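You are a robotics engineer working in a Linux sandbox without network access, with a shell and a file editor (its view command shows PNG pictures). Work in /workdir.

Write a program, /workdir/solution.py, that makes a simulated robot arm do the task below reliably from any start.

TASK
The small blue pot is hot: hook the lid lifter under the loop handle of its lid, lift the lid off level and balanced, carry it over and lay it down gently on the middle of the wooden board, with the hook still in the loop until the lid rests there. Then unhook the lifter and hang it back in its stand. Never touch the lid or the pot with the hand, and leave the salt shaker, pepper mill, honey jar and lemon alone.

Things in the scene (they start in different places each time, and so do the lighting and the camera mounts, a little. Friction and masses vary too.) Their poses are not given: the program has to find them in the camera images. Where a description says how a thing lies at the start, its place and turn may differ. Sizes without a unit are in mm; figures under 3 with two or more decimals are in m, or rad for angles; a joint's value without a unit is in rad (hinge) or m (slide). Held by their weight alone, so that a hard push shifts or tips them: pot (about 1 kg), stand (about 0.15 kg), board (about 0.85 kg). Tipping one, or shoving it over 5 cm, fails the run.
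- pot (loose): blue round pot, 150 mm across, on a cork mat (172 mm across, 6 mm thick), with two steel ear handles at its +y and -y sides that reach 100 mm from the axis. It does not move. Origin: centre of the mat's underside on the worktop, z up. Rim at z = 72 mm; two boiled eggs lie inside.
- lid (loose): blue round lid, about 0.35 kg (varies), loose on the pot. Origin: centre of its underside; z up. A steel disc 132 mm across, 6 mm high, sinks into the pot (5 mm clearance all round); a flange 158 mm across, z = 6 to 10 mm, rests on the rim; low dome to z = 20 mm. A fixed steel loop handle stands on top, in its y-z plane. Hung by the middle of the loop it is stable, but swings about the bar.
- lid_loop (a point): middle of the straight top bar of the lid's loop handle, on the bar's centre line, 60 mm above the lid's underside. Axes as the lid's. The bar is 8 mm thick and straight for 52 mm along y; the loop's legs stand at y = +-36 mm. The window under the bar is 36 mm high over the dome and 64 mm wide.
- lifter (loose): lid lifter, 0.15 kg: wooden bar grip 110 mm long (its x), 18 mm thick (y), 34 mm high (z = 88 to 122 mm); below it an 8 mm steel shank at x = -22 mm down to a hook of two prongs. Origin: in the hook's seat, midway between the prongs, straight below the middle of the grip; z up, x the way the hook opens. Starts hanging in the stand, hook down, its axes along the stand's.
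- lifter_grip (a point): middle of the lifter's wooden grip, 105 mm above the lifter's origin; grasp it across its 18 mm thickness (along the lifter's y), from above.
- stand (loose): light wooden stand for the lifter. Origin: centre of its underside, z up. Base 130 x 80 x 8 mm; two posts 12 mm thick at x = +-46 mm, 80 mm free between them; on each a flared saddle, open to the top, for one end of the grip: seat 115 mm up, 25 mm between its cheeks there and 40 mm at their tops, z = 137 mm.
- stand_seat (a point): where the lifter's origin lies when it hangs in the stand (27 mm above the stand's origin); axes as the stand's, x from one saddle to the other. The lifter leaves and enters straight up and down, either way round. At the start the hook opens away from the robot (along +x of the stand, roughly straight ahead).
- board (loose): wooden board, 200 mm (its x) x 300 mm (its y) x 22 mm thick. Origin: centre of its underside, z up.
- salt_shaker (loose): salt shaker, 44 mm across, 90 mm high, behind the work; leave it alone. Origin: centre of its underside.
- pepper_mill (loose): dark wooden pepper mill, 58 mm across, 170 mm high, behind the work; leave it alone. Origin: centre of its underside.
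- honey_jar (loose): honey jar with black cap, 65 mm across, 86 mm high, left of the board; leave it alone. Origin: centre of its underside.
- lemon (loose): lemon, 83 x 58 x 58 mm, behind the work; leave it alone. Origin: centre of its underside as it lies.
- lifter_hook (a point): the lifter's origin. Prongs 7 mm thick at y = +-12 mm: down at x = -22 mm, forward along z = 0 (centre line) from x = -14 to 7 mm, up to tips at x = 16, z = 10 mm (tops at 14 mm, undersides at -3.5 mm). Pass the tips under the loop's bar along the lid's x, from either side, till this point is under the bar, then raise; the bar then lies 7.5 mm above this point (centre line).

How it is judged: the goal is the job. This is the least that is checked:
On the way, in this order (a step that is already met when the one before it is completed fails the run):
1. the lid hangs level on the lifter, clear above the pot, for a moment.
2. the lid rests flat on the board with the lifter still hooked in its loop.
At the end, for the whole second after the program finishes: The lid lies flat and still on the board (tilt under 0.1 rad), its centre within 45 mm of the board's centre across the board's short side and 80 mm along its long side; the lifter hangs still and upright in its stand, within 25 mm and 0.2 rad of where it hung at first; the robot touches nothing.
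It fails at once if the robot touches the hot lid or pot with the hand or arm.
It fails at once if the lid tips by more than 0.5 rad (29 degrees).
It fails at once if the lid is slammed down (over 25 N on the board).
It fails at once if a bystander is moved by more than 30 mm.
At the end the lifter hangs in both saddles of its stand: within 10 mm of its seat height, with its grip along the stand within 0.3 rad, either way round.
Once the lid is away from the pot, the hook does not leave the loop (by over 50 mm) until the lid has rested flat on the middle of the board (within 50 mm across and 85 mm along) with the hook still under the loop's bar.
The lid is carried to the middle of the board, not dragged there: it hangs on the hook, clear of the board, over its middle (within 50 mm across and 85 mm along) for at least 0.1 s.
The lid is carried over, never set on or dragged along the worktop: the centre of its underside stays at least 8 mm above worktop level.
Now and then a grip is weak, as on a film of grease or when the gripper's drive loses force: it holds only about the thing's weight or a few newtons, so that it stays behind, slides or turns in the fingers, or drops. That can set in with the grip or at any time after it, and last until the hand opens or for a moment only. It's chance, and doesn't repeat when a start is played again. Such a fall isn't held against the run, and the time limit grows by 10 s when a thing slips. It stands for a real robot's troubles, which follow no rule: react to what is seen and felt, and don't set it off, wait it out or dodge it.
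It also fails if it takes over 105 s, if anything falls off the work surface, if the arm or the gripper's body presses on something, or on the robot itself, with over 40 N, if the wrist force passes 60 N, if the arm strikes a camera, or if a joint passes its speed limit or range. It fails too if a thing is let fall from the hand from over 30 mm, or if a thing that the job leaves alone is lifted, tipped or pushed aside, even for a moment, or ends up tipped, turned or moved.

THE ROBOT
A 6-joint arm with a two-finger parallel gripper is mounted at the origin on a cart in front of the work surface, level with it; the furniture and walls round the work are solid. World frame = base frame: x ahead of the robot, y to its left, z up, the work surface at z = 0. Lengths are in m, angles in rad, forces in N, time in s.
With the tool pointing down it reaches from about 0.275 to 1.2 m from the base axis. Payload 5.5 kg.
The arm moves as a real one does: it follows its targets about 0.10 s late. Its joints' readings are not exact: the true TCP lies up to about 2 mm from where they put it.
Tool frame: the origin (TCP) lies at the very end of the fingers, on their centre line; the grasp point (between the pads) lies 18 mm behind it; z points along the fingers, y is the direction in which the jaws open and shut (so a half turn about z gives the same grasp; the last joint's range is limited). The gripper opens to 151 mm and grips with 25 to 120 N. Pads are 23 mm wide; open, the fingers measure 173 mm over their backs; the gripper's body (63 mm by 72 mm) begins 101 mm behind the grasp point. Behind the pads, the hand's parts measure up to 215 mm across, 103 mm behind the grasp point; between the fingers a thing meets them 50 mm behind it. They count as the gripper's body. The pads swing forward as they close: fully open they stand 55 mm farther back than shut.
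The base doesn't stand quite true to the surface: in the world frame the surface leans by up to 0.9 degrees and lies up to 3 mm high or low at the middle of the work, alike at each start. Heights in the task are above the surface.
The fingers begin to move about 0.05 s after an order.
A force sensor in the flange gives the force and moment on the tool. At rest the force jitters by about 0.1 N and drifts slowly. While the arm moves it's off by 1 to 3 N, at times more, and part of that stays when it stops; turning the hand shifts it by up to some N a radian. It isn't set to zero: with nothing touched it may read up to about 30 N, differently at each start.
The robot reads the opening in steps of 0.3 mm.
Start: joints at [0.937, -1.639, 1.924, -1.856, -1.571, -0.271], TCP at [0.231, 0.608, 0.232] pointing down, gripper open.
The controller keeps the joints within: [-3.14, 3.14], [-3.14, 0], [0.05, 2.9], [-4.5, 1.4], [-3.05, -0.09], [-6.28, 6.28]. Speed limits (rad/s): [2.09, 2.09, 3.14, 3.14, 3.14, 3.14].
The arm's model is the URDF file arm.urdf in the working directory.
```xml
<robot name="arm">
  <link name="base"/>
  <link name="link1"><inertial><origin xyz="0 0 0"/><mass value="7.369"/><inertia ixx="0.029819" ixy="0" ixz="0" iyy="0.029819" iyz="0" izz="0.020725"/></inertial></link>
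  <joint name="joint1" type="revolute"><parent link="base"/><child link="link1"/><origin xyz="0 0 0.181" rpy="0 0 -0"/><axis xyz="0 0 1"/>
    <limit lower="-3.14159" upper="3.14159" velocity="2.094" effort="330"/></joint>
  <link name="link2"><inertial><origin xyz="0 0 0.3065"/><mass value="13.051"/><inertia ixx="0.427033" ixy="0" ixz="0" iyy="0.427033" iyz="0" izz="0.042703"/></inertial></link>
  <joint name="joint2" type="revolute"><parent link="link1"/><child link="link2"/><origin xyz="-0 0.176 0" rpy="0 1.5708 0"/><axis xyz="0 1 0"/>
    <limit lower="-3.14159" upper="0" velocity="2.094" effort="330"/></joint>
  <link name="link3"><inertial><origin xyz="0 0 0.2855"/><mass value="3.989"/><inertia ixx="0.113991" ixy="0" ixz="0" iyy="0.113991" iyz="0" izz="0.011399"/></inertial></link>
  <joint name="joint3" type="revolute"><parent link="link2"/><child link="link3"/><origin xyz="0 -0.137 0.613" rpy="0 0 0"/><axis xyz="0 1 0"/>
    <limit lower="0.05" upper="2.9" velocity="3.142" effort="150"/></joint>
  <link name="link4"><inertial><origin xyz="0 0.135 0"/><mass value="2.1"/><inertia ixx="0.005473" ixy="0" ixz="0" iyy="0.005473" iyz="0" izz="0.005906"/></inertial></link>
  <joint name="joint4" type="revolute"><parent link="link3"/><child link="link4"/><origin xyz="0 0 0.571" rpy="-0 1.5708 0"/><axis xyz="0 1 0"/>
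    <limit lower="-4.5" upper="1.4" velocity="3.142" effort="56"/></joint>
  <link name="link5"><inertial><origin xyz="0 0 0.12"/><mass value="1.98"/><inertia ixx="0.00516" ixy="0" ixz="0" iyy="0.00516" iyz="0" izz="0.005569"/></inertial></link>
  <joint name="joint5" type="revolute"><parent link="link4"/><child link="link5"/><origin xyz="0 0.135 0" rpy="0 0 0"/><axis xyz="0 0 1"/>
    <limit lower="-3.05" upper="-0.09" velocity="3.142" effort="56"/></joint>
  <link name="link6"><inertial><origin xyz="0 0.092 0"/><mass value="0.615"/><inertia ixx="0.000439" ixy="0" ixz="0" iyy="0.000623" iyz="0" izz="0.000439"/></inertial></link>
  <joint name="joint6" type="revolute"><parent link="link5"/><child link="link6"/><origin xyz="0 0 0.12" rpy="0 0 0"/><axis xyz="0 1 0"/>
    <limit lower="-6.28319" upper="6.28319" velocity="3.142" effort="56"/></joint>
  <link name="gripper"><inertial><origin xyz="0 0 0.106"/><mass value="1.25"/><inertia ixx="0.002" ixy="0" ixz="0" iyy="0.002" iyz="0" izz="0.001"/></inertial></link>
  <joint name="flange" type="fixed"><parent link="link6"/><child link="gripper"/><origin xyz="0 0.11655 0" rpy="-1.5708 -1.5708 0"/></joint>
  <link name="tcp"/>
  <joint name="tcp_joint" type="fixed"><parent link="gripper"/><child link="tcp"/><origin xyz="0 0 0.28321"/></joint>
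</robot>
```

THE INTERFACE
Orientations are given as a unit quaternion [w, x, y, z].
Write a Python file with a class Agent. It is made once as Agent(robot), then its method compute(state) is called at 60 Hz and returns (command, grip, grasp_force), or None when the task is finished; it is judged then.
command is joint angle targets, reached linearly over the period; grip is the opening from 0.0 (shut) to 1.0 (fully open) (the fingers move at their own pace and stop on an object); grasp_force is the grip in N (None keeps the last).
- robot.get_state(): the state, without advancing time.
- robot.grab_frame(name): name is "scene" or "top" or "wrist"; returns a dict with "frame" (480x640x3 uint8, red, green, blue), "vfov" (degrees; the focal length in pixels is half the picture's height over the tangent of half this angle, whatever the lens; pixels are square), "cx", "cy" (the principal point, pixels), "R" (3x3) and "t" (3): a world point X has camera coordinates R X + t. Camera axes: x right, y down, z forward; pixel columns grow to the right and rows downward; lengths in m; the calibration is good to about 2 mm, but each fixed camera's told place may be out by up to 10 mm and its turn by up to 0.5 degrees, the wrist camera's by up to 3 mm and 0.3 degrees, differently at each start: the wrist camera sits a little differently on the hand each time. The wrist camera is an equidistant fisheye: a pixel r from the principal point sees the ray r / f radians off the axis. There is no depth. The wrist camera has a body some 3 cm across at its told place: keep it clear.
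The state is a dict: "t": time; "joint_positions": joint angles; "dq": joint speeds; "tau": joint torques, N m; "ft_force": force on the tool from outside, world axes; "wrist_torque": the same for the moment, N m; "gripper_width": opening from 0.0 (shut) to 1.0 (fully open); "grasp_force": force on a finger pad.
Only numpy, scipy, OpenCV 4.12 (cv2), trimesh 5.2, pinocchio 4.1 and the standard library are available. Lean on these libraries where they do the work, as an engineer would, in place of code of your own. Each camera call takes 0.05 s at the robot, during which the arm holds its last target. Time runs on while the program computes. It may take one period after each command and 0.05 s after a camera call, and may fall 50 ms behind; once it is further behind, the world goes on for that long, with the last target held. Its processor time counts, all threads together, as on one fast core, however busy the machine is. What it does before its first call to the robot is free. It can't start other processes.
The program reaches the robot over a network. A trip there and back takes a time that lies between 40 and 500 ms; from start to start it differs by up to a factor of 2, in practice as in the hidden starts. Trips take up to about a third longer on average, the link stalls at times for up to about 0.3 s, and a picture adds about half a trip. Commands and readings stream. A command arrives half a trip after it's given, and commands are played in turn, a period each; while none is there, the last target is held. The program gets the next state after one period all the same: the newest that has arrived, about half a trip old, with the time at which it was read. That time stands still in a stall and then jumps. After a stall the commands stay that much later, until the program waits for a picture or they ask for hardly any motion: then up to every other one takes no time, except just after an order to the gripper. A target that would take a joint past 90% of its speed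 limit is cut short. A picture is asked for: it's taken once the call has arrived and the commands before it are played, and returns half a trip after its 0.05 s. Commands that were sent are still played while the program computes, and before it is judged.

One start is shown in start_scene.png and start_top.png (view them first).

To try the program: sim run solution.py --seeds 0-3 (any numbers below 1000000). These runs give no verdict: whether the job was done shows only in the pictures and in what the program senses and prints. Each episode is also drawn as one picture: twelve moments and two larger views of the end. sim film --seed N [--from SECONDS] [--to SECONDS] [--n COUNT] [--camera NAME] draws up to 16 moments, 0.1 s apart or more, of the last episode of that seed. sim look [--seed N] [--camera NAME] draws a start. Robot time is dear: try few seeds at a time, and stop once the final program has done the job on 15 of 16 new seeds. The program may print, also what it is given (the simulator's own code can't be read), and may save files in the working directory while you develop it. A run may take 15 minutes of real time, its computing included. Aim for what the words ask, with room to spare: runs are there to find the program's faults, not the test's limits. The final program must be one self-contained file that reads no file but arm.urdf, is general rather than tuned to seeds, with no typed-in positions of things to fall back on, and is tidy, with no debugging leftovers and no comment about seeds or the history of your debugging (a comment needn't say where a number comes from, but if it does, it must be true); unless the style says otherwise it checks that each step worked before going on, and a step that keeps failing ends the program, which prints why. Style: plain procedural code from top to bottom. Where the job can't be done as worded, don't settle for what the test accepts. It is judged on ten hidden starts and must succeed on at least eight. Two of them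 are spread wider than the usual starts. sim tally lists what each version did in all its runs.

View /workdir/start_scene.png

View /workdir/start_top.png

```bash
cd /workdir; ls -la; sim --help; nproc; python3 --version
```

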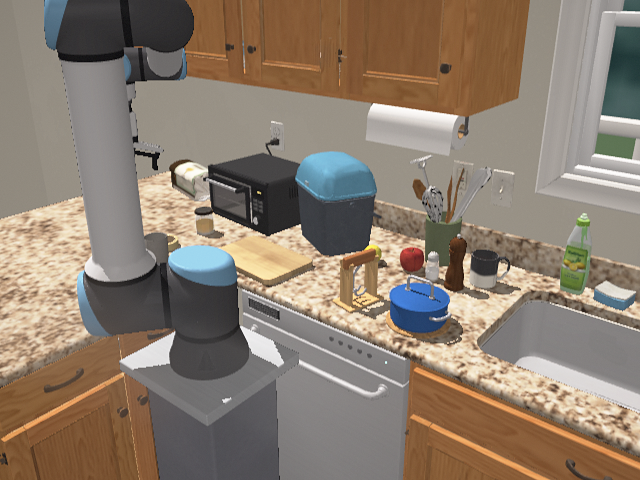

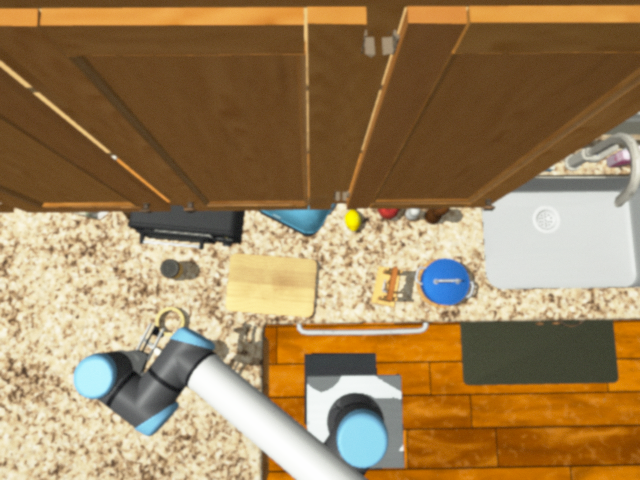

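```text
total 948
drwxr-xr-x  3 agent agent   4096 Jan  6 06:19 .
drwxr-xr-x 23 root  root    4096 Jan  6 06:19 ..
-rw-r--r--  1 agent agent   2863 Jan  1  1970 arm.urdf
drwxr-xr-x  2 agent agent   4096 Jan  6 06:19 pics
-rw-r--r--  1 agent agent 457737 Jan  1  1970 start_scene.png
-rw-r--r--  1 agent agent 492938 Jan  1  1970 start_top.png
usage: sim [-h] {run,look,film,tally} ...

positional arguments:
  {run,look,film,tally}

options:
  -h, --help            show this help message and exit
4
Python 3.13.15
```

```bash
cd /workdir; for c in run look film tally; do sim $c --help; done; ls pics; sim tally
```

```bash
cd /workdir; for s in 1 2 3 4 5 6; do sim look --seed $s --camera top; done; sim look --seed 1 --camera wrist; ls pics
```

```text
usage: sim run [-h] [--seeds SEEDS] [--film] program

positional arguments:
  program

options:
  -h, --help     show this help message and exit
  --seeds SEEDS
  --film
usage: sim look [-h] [--seed SEED] [--camera CAMERA]

options:
  -h, --help       show this help message and exit
  --seed SEED
  --camera CAMERA
usage: sim film [-h] [--seed SEED] [--from START] [--to STOP] [--n N]
                [--camera CAMERA]

options:
  -h, --help       show this help message and exit
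  --seed SEED
  --from START
  --to STOP
  --n N
  --camera CAMERA
usage: sim tally [-h] [program]

positional arguments:
  program

options:
  -h, --help  show this help message and exit
no runs yet
```

```text
picture: /workdir/pics/look_1.png
picture: /workdir/pics/look_2.png
picture: /workdir/pics/look_3.png
picture: /workdir/pics/look_4.png
picture: /workdir/pics/look_5.png
picture: /workdir/pics/look_6.png
picture: /workdir/pics/look_7.png
look_1.png
look_2.png
look_3.png
look_4.png
look_5.png
look_6.png
look_7.png
```

```bash
cd /workdir; python3 -c "
import cv2,numpy as np
ims=[cv2.imread(f'pics/look_{i}.png') for i in range(1,8)]
print([i.shape for i in ims])
cv2.imwrite('m.png',np.vstack([np.hstack(ims[0:3]),np.hstack(ims[3:6])]))"
```

View /workdir/m.png

View /workdir/pics/look_7.png

```text
[(480, 640, 3), (480, 640, 3), (480, 640, 3), (480, 640, 3), (480, 640, 3), (480, 640, 3), (480, 640, 3)]
```

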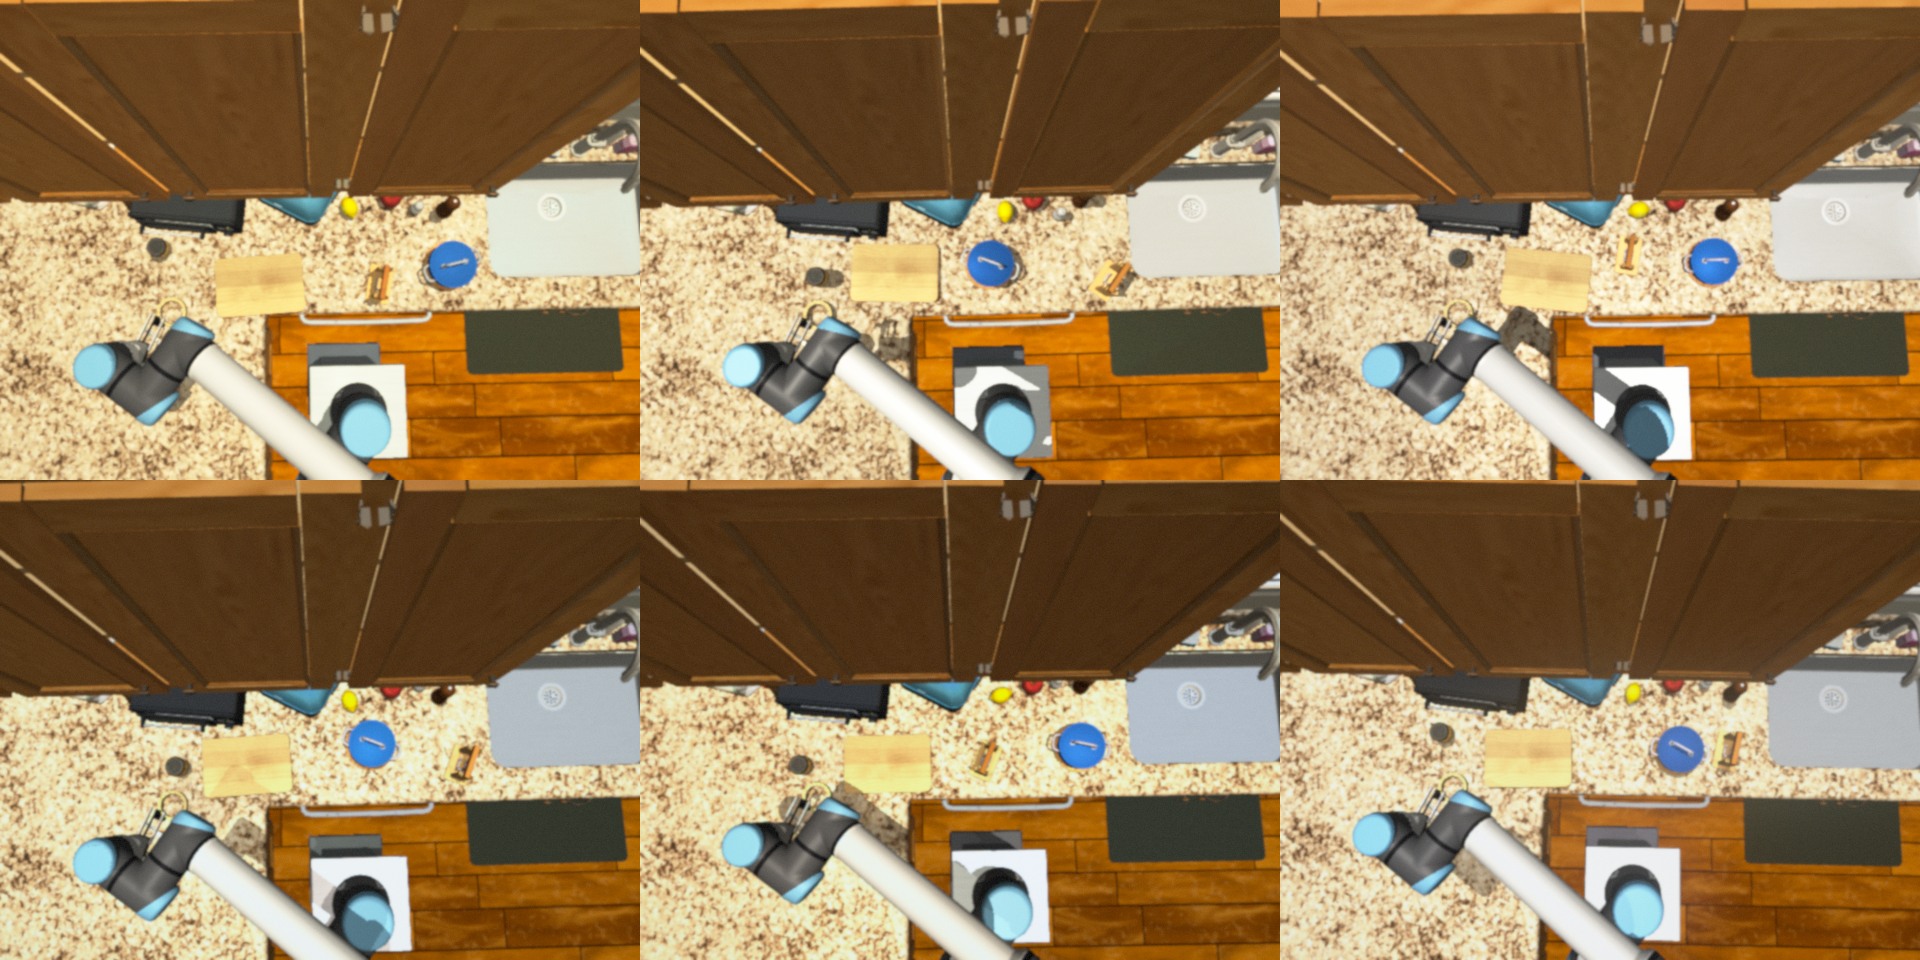

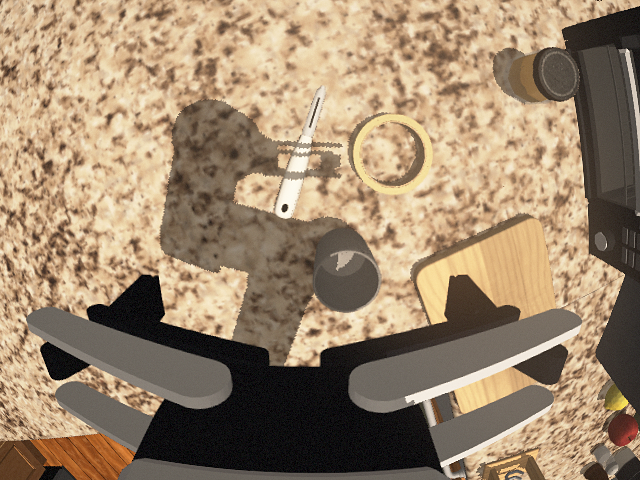

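```bash
cd /workdir; mkdir -p d; cat > probe0.py <<'E'
import pickle,time,numpy as np
class Agent:
    def __init__(s,robot):
        s.r=robot; s.n=0
    def compute(s,st):
        if s.n==0:
            print(st)
            out={'st':st}
            for c in('scene','top','wrist'):
                f=s.r.grab_frame(c); out[c]=f
                print(c,{k:v for k,v in f.items() if k!='frame'}, -np.array(f['R']).T@f['t'], s.r.get_state()['t'])
            pickle.dump(out,open('d/p0_%d.pkl'%int(time.time()*10),'wb'))
            s.q=np.array(st['joint_positions'])
        s.n+=1
        if s.n<12: print(st['t'],st['joint_positions'],st['ft_force'])
        if s.n>20: return None
        return s.q,1.0,None
E
sim run probe0.py --seeds 1; ls d pics
```

```text
seed 1: ran (2.32 s)
  peaks (forces smoothed over 0.04 s; joint_speed as a share of its limit): {'wrist_N': 0.04, 'joint_speed': 0.0}
  printed:
    {'t': 0.0, 'joint_positions': array([ 0.93700208, -1.63869471,  1.92420192, -1.85630765, -1.57079696,
           -0.27099443]), 'dq': array([-0.00065928,  0.00058249, -0.00232961, -0.00062044,  0.00293243,
            0.00220771]), 'tau': array([ 2.54036020e-01, -4.00282256e+01, -4.72245484e+01, -4.54195659e+00,
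            2.38403699e-02,  4.29447406e-03]), 'ft_force': array([  2.39208721, -14.92665566,  -6.81269705]), 'wrist_torque': array([-0.15800957,  0.0625307 , -0.18105081]), 'grasp_force': 0.0, 'gripper_width': 1.0005039787798409}
    scene {'vfov': 42.881540966600134, 'cx': 319.5570922211538, 'cy': 225.03241005865104, 'R': array([[ 0.63140775, -0.77544739,  0.00236492],
           [-0.29066347, -0.23949781, -0.92636685],
           [ 0.71891515,  0.58422782, -0.376615  ]]), 't': array([-0.26454926,  0.30481696,  1.47355788])} [-0.80372548 -0.99303454  0.83796197] 0.15
    top {'vfov': 49.65037463293511, 'cx': 316.83517751813184, 'cy': 240.36127672886226, 'R': array([[-0.01903368, -0.99981084,  0.0039996 ],
           [-0.99102063,  0.01833651, -0.13244579],
           [ 0.1323474 , -0.00648461, -0.99118218]]), 't': array([0.15160024, 0.56028045, 1.72358737])} [0.33002269 0.15247477 1.78198953] 0.375
    wrist {'vfov': 65.70646984690485, 'cx': 316.72182804101357, 'cy': 241.63053156503608, 'R': array([[ 0.93537706, -0.35365008, -0.00117258],
           [-0.33610615, -0.88999634,  0.308122  ],
           [-0.11001096, -0.28781614, -0.95134613]]), 't': array([-0.00640112,  0.55676621,  0.65842598])} [0.26555408 0.68276176 0.45483159] 0.5667
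    0.0 [ 0.93700208 -1.63869471  1.92420192 -1.85630765 -1.57079696 -0.27099443] [  2.39208721 -14.92665566  -6.81269705]
    0.5917 [ 0.93699517 -1.63868764  1.92419871 -1.85631098 -1.57079209 -0.27098502] [  2.27179083 -14.97967477  -6.79870092]
    0.6083 [ 0.93699383 -1.6386985   1.92418861 -1.85630259 -1.57080877 -0.27100098] [  2.38471105 -14.87876905  -7.10406341]
    0.625 [ 0.93700439 -1.63869611  1.92419191 -1.85629769 -1.57079517 -0.27101157] [  2.56840036 -14.78961026  -6.93816661]
    0.6333 [ 0.9370072  -1.63869464  1.92419092 -1.85630816 -1.57081146 -0.27099235] [  2.32160675 -14.80490975  -6.89065042]
    0.65 [ 0.93700924 -1.63869799  1.92419838 -1.85629994 -1.57080285 -0.27099887] [  2.41220852 -14.87072564  -6.78644965]
    0.6583 [ 0.93700717 -1.63869527  1.92420049 -1.85629341 -1.57079115 -0.27098895] [  2.4982936  -14.96690084  -6.91652052]
    0.6917 [ 0.93700828 -1.63869009  1.92420257 -1.85630011 -1.57081725 -0.27099277] [  2.36412656 -14.95371512  -6.78680158]
    0.7083 [ 0.93700584 -1.63868137  1.92419354 -1.85629051 -1.57080694 -0.2709902 ] [  2.35628029 -14.89477886  -6.90510532]
    0.725 [ 0.93700286 -1.63870184  1.92420383 -1.85628669 -1.57079957 -0.27099702] [  2.37519946 -15.01220135  -7.10764146]
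    0.7417 [ 0.93699821 -1.63870356  1.92420097 -1.85629509 -1.57078445 -0.27100554] [  2.41511318 -15.0625881   -6.60867434]
seed 1 drawn, picture: /workdir/pics/film_1_1.png
1 run
d:
p0_17992164958.pkl

pics:
film_1_1.png
look_1.png
look_2.png
look_3.png
look_4.png
look_5.png
look_6.png
look_7.png
```

```bash
cd /workdir; cat > k.py <<'E'
import pinocchio as pin,numpy as np,pickle,glob,cv2
np.set_printoptions(precision=4,suppress=True,linewidth=150)
M=pin.buildModelFromUrdf('arm.urdf');D=M.createData();F=M.getFrameId('tcp')
def fk(q):
    pin.framesForwardKinematics(M,D,np.array(q));return D.oMf[F].homogeneous.copy()
def ray(f,u,v,fish=False):
    fl=240/np.tan(np.radians(f['vfov'])/2);x=(u-f['cx'])/fl;y=(v-f['cy'])/fl
    if fish:
        r=np.hypot(x,y);d=np.array([x/r*np.sin(r),y/r*np.sin(r),np.cos(r)])
    else:d=np.array([x,y,1])
    d=f['R'].T@d;return -f['R'].T@f['t'],d/np.linalg.norm(d)
def atz(f,u,v,z,fish=False):
    o,d=ray(f,u,v,fish);return o+d*(z-o[2])/d[2]
def tri(rs):
    A=sum(np.eye(3)-np.outer(d,d) for o,d in rs);b=sum((np.eye(3)-np.outer(d,d))@o for o,d in rs);return np.linalg.solve(A,b)
E
python3 -c "
from k import *
d=pickle.load(open(glob.glob('d/p0*')[0],'rb'))
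T=fk(d['st']['joint_positions']);print(T)
w=d['wrist'];C=np.eye(4);C[:3,:3]=w['R'];C[:3,3]=w['t'];print(np.linalg.inv(T)@np.linalg.inv(C))
for j in range(1,7):print(D.oMi[j].translation)
t=d['top']
for n,u,v,z in [('pot',452,264,.085),('grip',380,283,.14),('board',260,284,.02),('edge',400,310,0),('bin',312,222,.25),('lemon',349,207,.03),('pepper',452,203,.17),('mw',200,236,.15)]:print(n,atz(t,u,v,z))
for z in (.4,.45,.5,.55): print(atz(t,495,192,z),atz(t,340,195,z))
cv2.imwrite('m.png',np.hstack([cv2.resize(d[c]['frame'][...,::-1],None,fx=1.5,fy=1.5) for c in ('scene','top')]))
"
```

View /workdir/m.png

```text
[[ 0.3549  0.9349  0.      0.2307]
 [ 0.9349 -0.3549 -0.      0.6077]
 [-0.      0.     -1.      0.232 ]
 [ 0.      0.      0.      1.    ]]
[[ 0.0013 -0.9513 -0.3081  0.0825]
 [ 1.      0.0016 -0.0007  0.006 ]
 [ 0.0012 -0.3081  0.9513 -0.2228]
 [ 0.      0.      0.      1.    ]]
[0.    0.    0.181]
[-0.1418  0.1042  0.181 ]
[-0.0561 -0.0104  0.7926]
[0.2684 0.4311 0.6318]
[0.1596 0.511  0.6318]
[0.2307 0.6077 0.6318]
pot [ 0.4701 -0.3009  0.085 ]
grip [ 0.4097 -0.0552  0.14  ]
board [0.4198 0.3362 0.02  ]
edge [ 0.3234 -0.1379  0.    ]
bin [0.5903 0.1559 0.25  ]
lemon [0.6776 0.0283 0.03  ]
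pepper [ 0.6568 -0.2886  0.17  ]
mw [0.5688 0.5123 0.15  ]
[ 0.6385 -0.3446  0.4   ] [0.6378 0.0781 0.4   ]
[ 0.6274 -0.3266  0.45  ] [0.6267 0.0808 0.45  ]
[ 0.6162 -0.3086  0.5   ] [0.6156 0.0835 0.5   ]
[ 0.605  -0.2906  0.55  ] [0.6044 0.0861 0.55  ]
```

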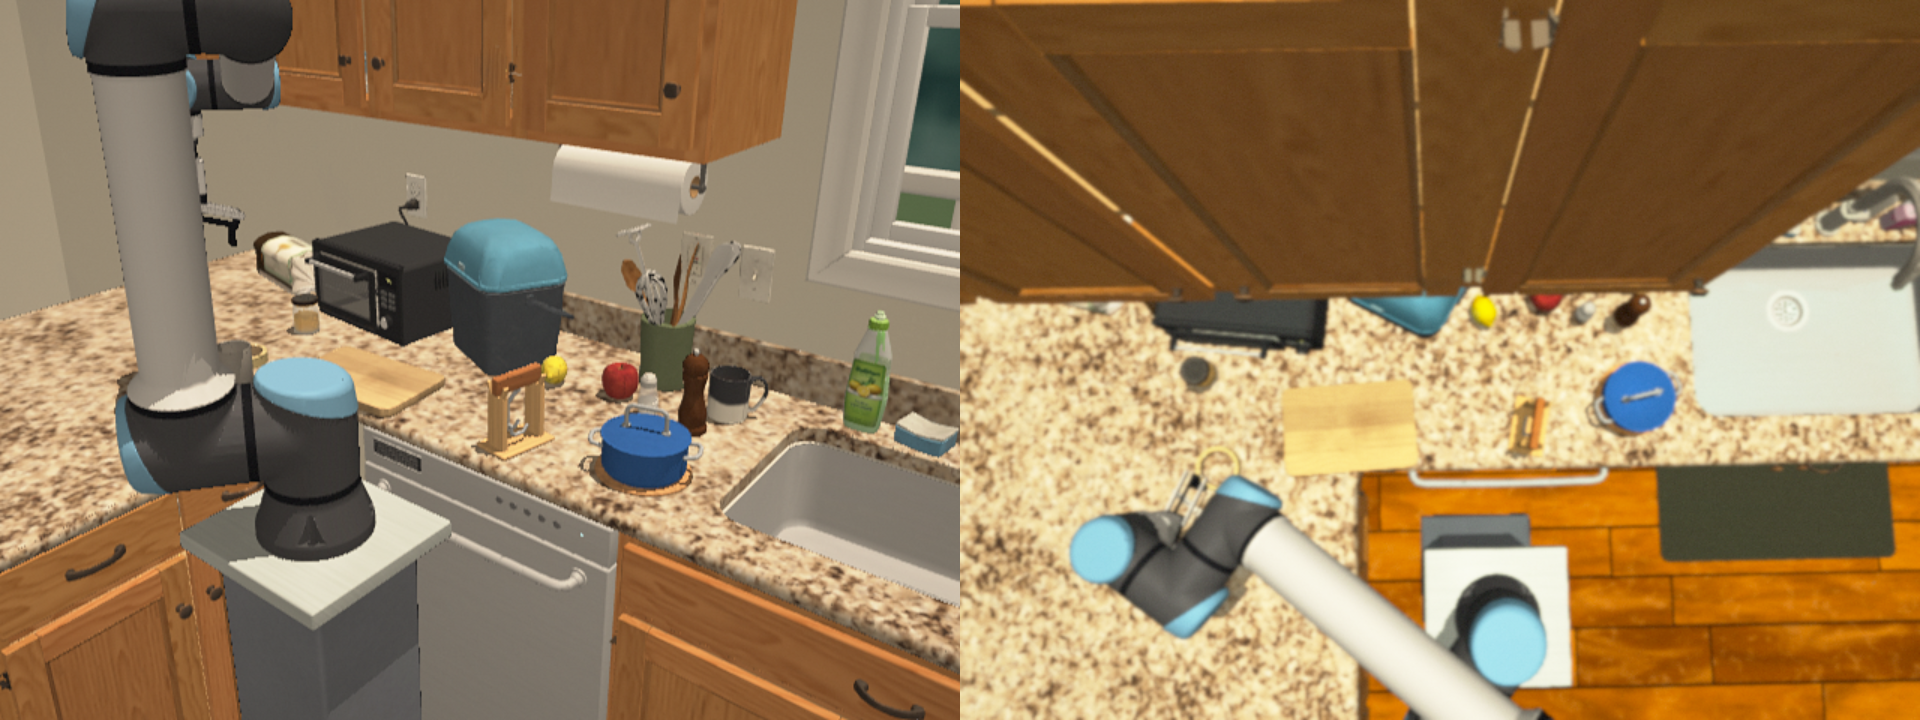

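```bash
cd /workdir; for s in $(seq 7 30); do sim look --seed $s --camera top >/dev/null; done; ls pics | wc -l; python3 -c "
from k import *
d=pickle.load(open(glob.glob('d/p0*')[0],'rb'))
print(tri([ray(d['scene'],470,107),ray(d['top'],495,192)]))
print(tri([ray(d['scene'],448,60),ray(d['top'],492,191)]))
ims=[cv2.resize(cv2.imread(f'pics/look_{i}.png')[180:340,140:540],None,fx=1.2,fy=1.2) for i in range(8,32)]
cv2.imwrite('m.png',np.vstack([np.hstack(ims[i:i+4]) for i in range(0,24,4)]))"
```

View /workdir/m.png

```text
32
[ 0.6162 -0.3093  0.531 ]
[ 0.5903 -0.2567  0.6457]
```

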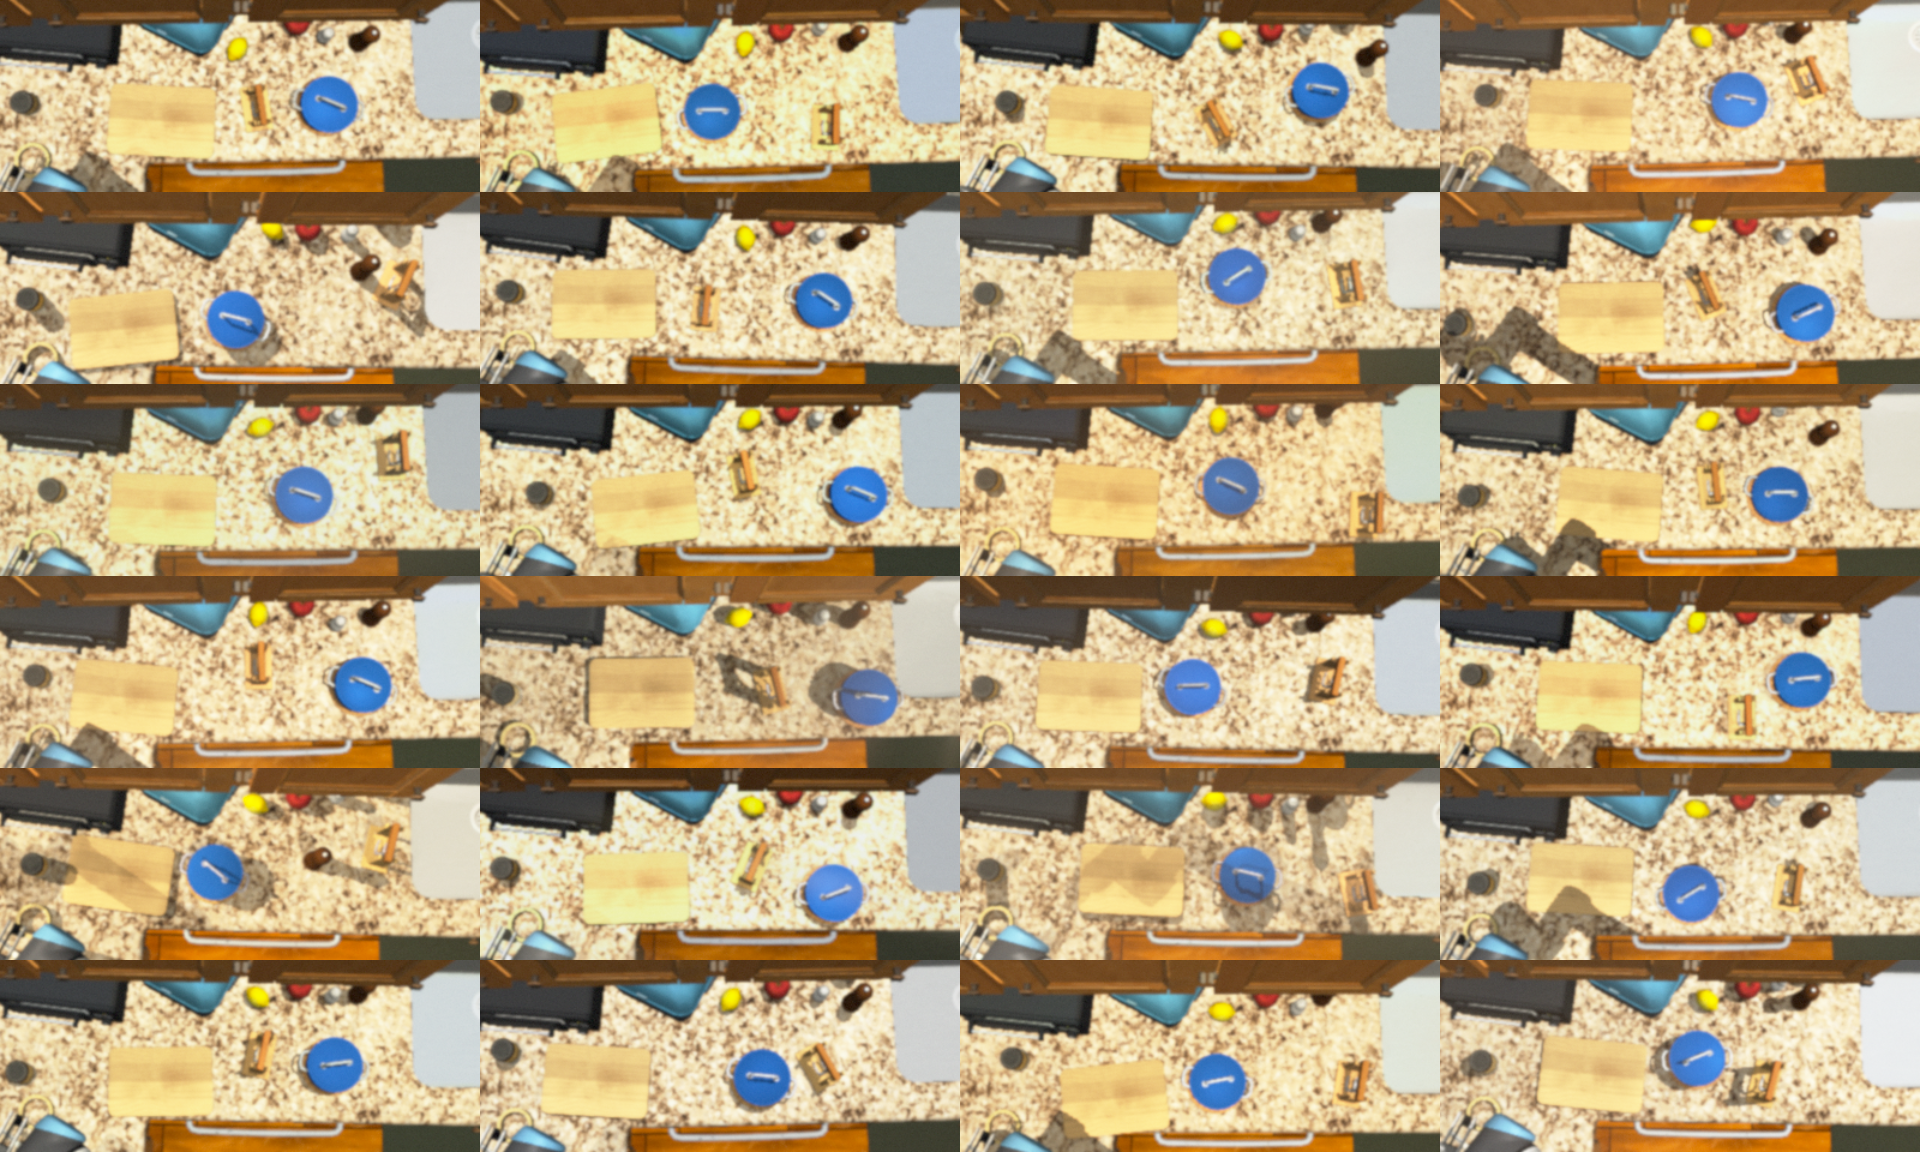

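```bash
cd /workdir; cat > base.py <<'E'
import cv2
import numpy as np
import pinocchio as pin
from scipy.optimize import least_squares
from scipy.spatial.transform import Rotation
cv2.setNumThreads(1)
DT=1/60
MODEL = pin.buildModelFromUrdf("arm.urdf")
DATA = MODEL.createData()
TCP = MODEL.getFrameId("tcp")
WORK_AREA=(0.31,0.66,-0.50,0.62)
def pose(xyz=(0,0,0), yaw=0.0, pitch=0.0, roll=0.0):
    T=np.eye(4); T[:3,:3]=pin.rpy.rpyToMatrix(roll,pitch,yaw); T[:3,3]=xyz
    return T
def apply(T,p): return np.asarray(p,float)@T[:3,:3].T+T[:3,3]
def forward(q):
    pin.framesForwardKinematics(MODEL, DATA, q)
    return DATA.oMf[TCP].homogeneous.copy()
def inverse(T,q):
    q=q.copy()
    for _ in range(20):
        err=pin.log6(pin.SE3(forward(q)).actInv(pin.SE3(T))).vector
        if np.linalg.norm(err)<1e-6: break
        q+=np.linalg.solve(pin.computeFrameJacobian(MODEL,DATA,q,TCP),err)
    return q
def project(view,pts):
    p=np.asarray(pts,float)@view['R'].T+view['t']
    f=240/np.tan(np.radians(view['vfov'])/2)
    if view['fisheye']:
        r=np.hypot(p[...,0],p[...,1])+1e-12
        s=f*np.arctan2(r,p[...,2])/r
    else: s=f/p[...,2]
    return p[...,:2]*s[...,None]+(view['cx'],view['cy'])
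def sample(img,uv):
    uv=uv.astype(np.float32)
    return cv2.remap(img,uv[...,0],uv[...,1],cv2.INTER_LINEAR)
def plan_view(view,z,area,cell):
    xs=np.arange(area[0],area[1],cell); ys=np.arange(area[2],area[3],cell)
    grid=np.stack(np.broadcast_arrays(xs[:,None],ys[None,:],z),-1)
    return sample(view['frame'],project(view,grid)).astype(np.float32),grid
def box_kernel(lx,ly,yaw,cell,half):
    n=int(half/cell); x,y=np.mgrid[-n:n+1,-n:n+1]*cell
    u=np.cos(yaw)*x+np.sin(yaw)*y; v=-np.sin(yaw)*x+np.cos(yaw)*y
    return (np.clip((lx/2-abs(u))/cell+.5,0,1)*np.clip((ly/2-abs(v))/cell+.5,0,1)).astype(np.float32)
def best_box(score,grid,size,margin,yaws):
    cell=grid[1,0,0]-grid[0,0,0]; half=np.hypot(size[0]+2*margin,size[1]+2*margin)/2
    best=(-np.inf,None)
    for yaw in yaws:
        inner=box_kernel(*size,yaw,cell,half); ring=box_kernel(size[0]+2*margin,size[1]+2*margin,yaw,cell,half)-inner
        m=cv2.filter2D(score,-1,inner/inner.sum()-ring/ring.sum(),borderType=cv2.BORDER_CONSTANT)
        i=np.unravel_index(m.argmax(),m.shape)
        if m[i]>best[0]: best=(m[i],pose(grid[i],yaw))
    return best
def blueness(im): return (im[...,2]-np.maximum(im[...,0],im[...,1]))/(im.max(-1)+20)
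def redness(im): return (im[...,0]-im[...,1])/(im[...,0]+20)
def yellowness(im): return (im[...,1]-im[...,2])/(im[...,1]+20)
def coarse(view):
    im,g=plan_view(view,0.085,WORK_AREA,0.004)
    s1,pot=best_box(np.clip(blueness(im)/.2,0,1),g,(.14,.14),.02,[0])
    im,g=plan_view(view,0.145,WORK_AREA,0.003)
    sc=np.clip((redness(im)-.15)/.15,0,1)*np.clip((yellowness(im)-.15)/.15,0,1)*np.clip((im[...,0]-70)/40,0,1)
    s2,grip=best_box(sc,g,(.11,.02),.012,np.arange(-.9,.91,.1))
    im,g=plan_view(view,0.022,(0.28,)+WORK_AREA[1:],0.004)
    y=yellowness(im); base=np.median(y)
    sc=np.clip((y-base)/.12,0,1)*(redness(im)<.25)
    s3,board=best_box(sc.astype(np.float32),g,(.2,.3),.02,np.arange(-.5,.51,.05))
    return (s1,pot),(s2,grip),(s3,board)
E
cat > t1.py <<'E'
from base import *
import pickle,glob,time
v=pickle.load(open(glob.glob('d/p0*')[0],'rb'))['top'];v['fisheye']=False
ims=[]
for i in list(range(1,7))+list(range(8,32)):
    b=cv2.imread(f'pics/look_{i}.png');v['frame']=b[...,::-1].copy();t=time.time()
    r=coarse(v);print(i,round(time.time()-t,2),*['| %.2f %.3f %.3f %.2f'%(s,T[0,3],T[1,3],np.arctan2(T[1,0],T[0,0])) for s,T in r])
    for (s,T),(a,c) in zip(r,[(.07,.07),(.055,.01),(.1,.15)]):
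        cv2.polylines(b,[project(v,apply(T,[[a,c,0],[a,-c,0],[-a,-c,0],[-a,c,0]])).round().astype(np.int32)],True,(0,255,0))
    ims.append(b[180:340,140:520])
cv2.imwrite('m.png',np.vstack([np.hstack(ims[i:i+5]) for i in range(0,30,5)]))
E
python3 t1.py
```

View /workdir/m.png

```text
1 0.62 | 0.73 0.470 -0.300 0.00 | 0.73 0.412 -0.068 -0.20 | 0.82 0.416 0.340 0.05
2 0.57 | 0.76 0.482 0.032 0.00 | 0.71 0.421 -0.368 -0.60 | 0.81 0.460 0.356 -0.05
3 0.59 | 0.76 0.482 -0.240 0.00 | 0.71 0.511 0.037 -0.20 | 0.80 0.436 0.316 -0.10
4 0.6 | 0.76 0.478 -0.036 0.00 | 0.68 0.406 -0.341 -0.40 | 0.75 0.416 0.380 0.05
5 0.65 | 0.77 0.466 -0.268 0.00 | 0.74 0.433 0.046 -0.40 | 0.75 0.424 0.380 -0.00
6 0.6 | 0.76 0.458 -0.128 0.00 | 0.60 0.451 -0.296 -0.30 | 0.76 0.444 0.376 -0.00
8 0.6 | 0.74 0.466 -0.176 0.00 | 0.72 0.460 0.016 0.10 | 0.78 0.432 0.288 -0.05
9 0.6 | 0.78 0.450 0.088 0.00 | 0.74 0.406 -0.230 -0.00 | 0.76 0.428 0.388 0.10
10 0.61 | 0.75 0.502 -0.264 0.00 | 0.66 0.424 0.022 0.50 | 0.80 0.428 0.348 -0.10
11 0.62 | 0.78 0.478 -0.096 0.00 | 0.74 0.535 -0.293 0.40 | 0.80 0.448 0.348 -0.05
12 0.59 | 0.75 0.406 0.080 0.00 | 0.70 0.502 -0.371 -0.50 | 0.84 0.388 0.396 0.10
13 0.58 | 0.76 0.454 -0.216 0.00 | 0.67 0.439 0.109 -0.10 | 0.80 0.460 0.392 -0.00
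14 0.59 | 0.74 0.522 -0.036 0.00 | 0.68 0.496 -0.347 0.10 | 0.80 0.452 0.276 -0.00
15 0.58 | 0.74 0.418 -0.272 0.00 | 0.71 0.478 -0.005 0.40 | 0.81 0.420 0.260 -0.00
16 0.58 | 0.74 0.446 -0.104 0.00 | 0.74 0.556 -0.368 -0.00 | 0.74 0.420 0.284 -0.05
17 0.58 | 0.74 0.446 -0.308 0.00 | 0.69 0.508 -0.002 0.20 | 0.79 0.420 0.276 0.10
18 0.6 | 0.75 0.474 -0.016 0.00 | 0.68 0.391 -0.398 -0.10 | 0.76 0.444 0.332 -0.10
19 0.59 | 0.76 0.446 -0.204 0.00 | 0.74 0.478 -0.023 0.10 | 0.81 0.436 0.264 -0.10
20 0.58 | 0.75 0.450 -0.268 0.00 | 0.70 0.511 0.013 -0.00 | 0.79 0.432 0.396 -0.10
21 0.6 | 0.74 0.414 -0.336 0.00 | 0.66 0.442 -0.083 0.20 | 0.85 0.444 0.288 -0.00
22 0.57 | 0.77 0.450 0.088 0.00 | 0.72 0.466 -0.293 -0.30 | 0.79 0.436 0.380 -0.05
23 0.57 | 0.75 0.462 -0.268 0.00 | 0.78 0.370 -0.104 -0.00 | 0.78 0.432 0.320 -0.05
24 0.58 | 0.76 0.470 0.136 0.00 | 0.75 0.535 -0.335 -0.30 | 0.84 0.472 0.408 -0.15
25 0.59 | 0.73 0.406 -0.240 0.00 | 0.63 0.490 -0.026 -0.40 | 0.68 0.432 0.304 -0.00
26 0.59 | 0.77 0.458 -0.060 0.00 | 0.63 0.409 -0.377 0.20 | 0.81 0.456 0.256 -0.05
27 0.59 | 0.76 0.410 0.040 0.00 | 0.64 0.421 -0.236 -0.20 | 0.82 0.460 0.348 -0.10
28 0.59 | 0.76 0.462 -0.188 0.00 | 0.70 0.499 0.007 -0.20 | 0.82 0.428 0.292 -0.00
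29 0.59 | 0.75 0.430 -0.044 0.00 | 0.76 0.466 -0.212 0.50 | 0.78 0.432 0.416 -0.10
30 0.59 | 0.76 0.422 0.020 0.00 | 0.70 0.412 -0.356 -0.20 | 0.86 0.380 0.308 0.10
31 0.65 | 0.76 0.486 0.020 0.00 | 0.75 0.415 -0.170 -0.30 | 0.79 0.452 0.316 -0.10
```

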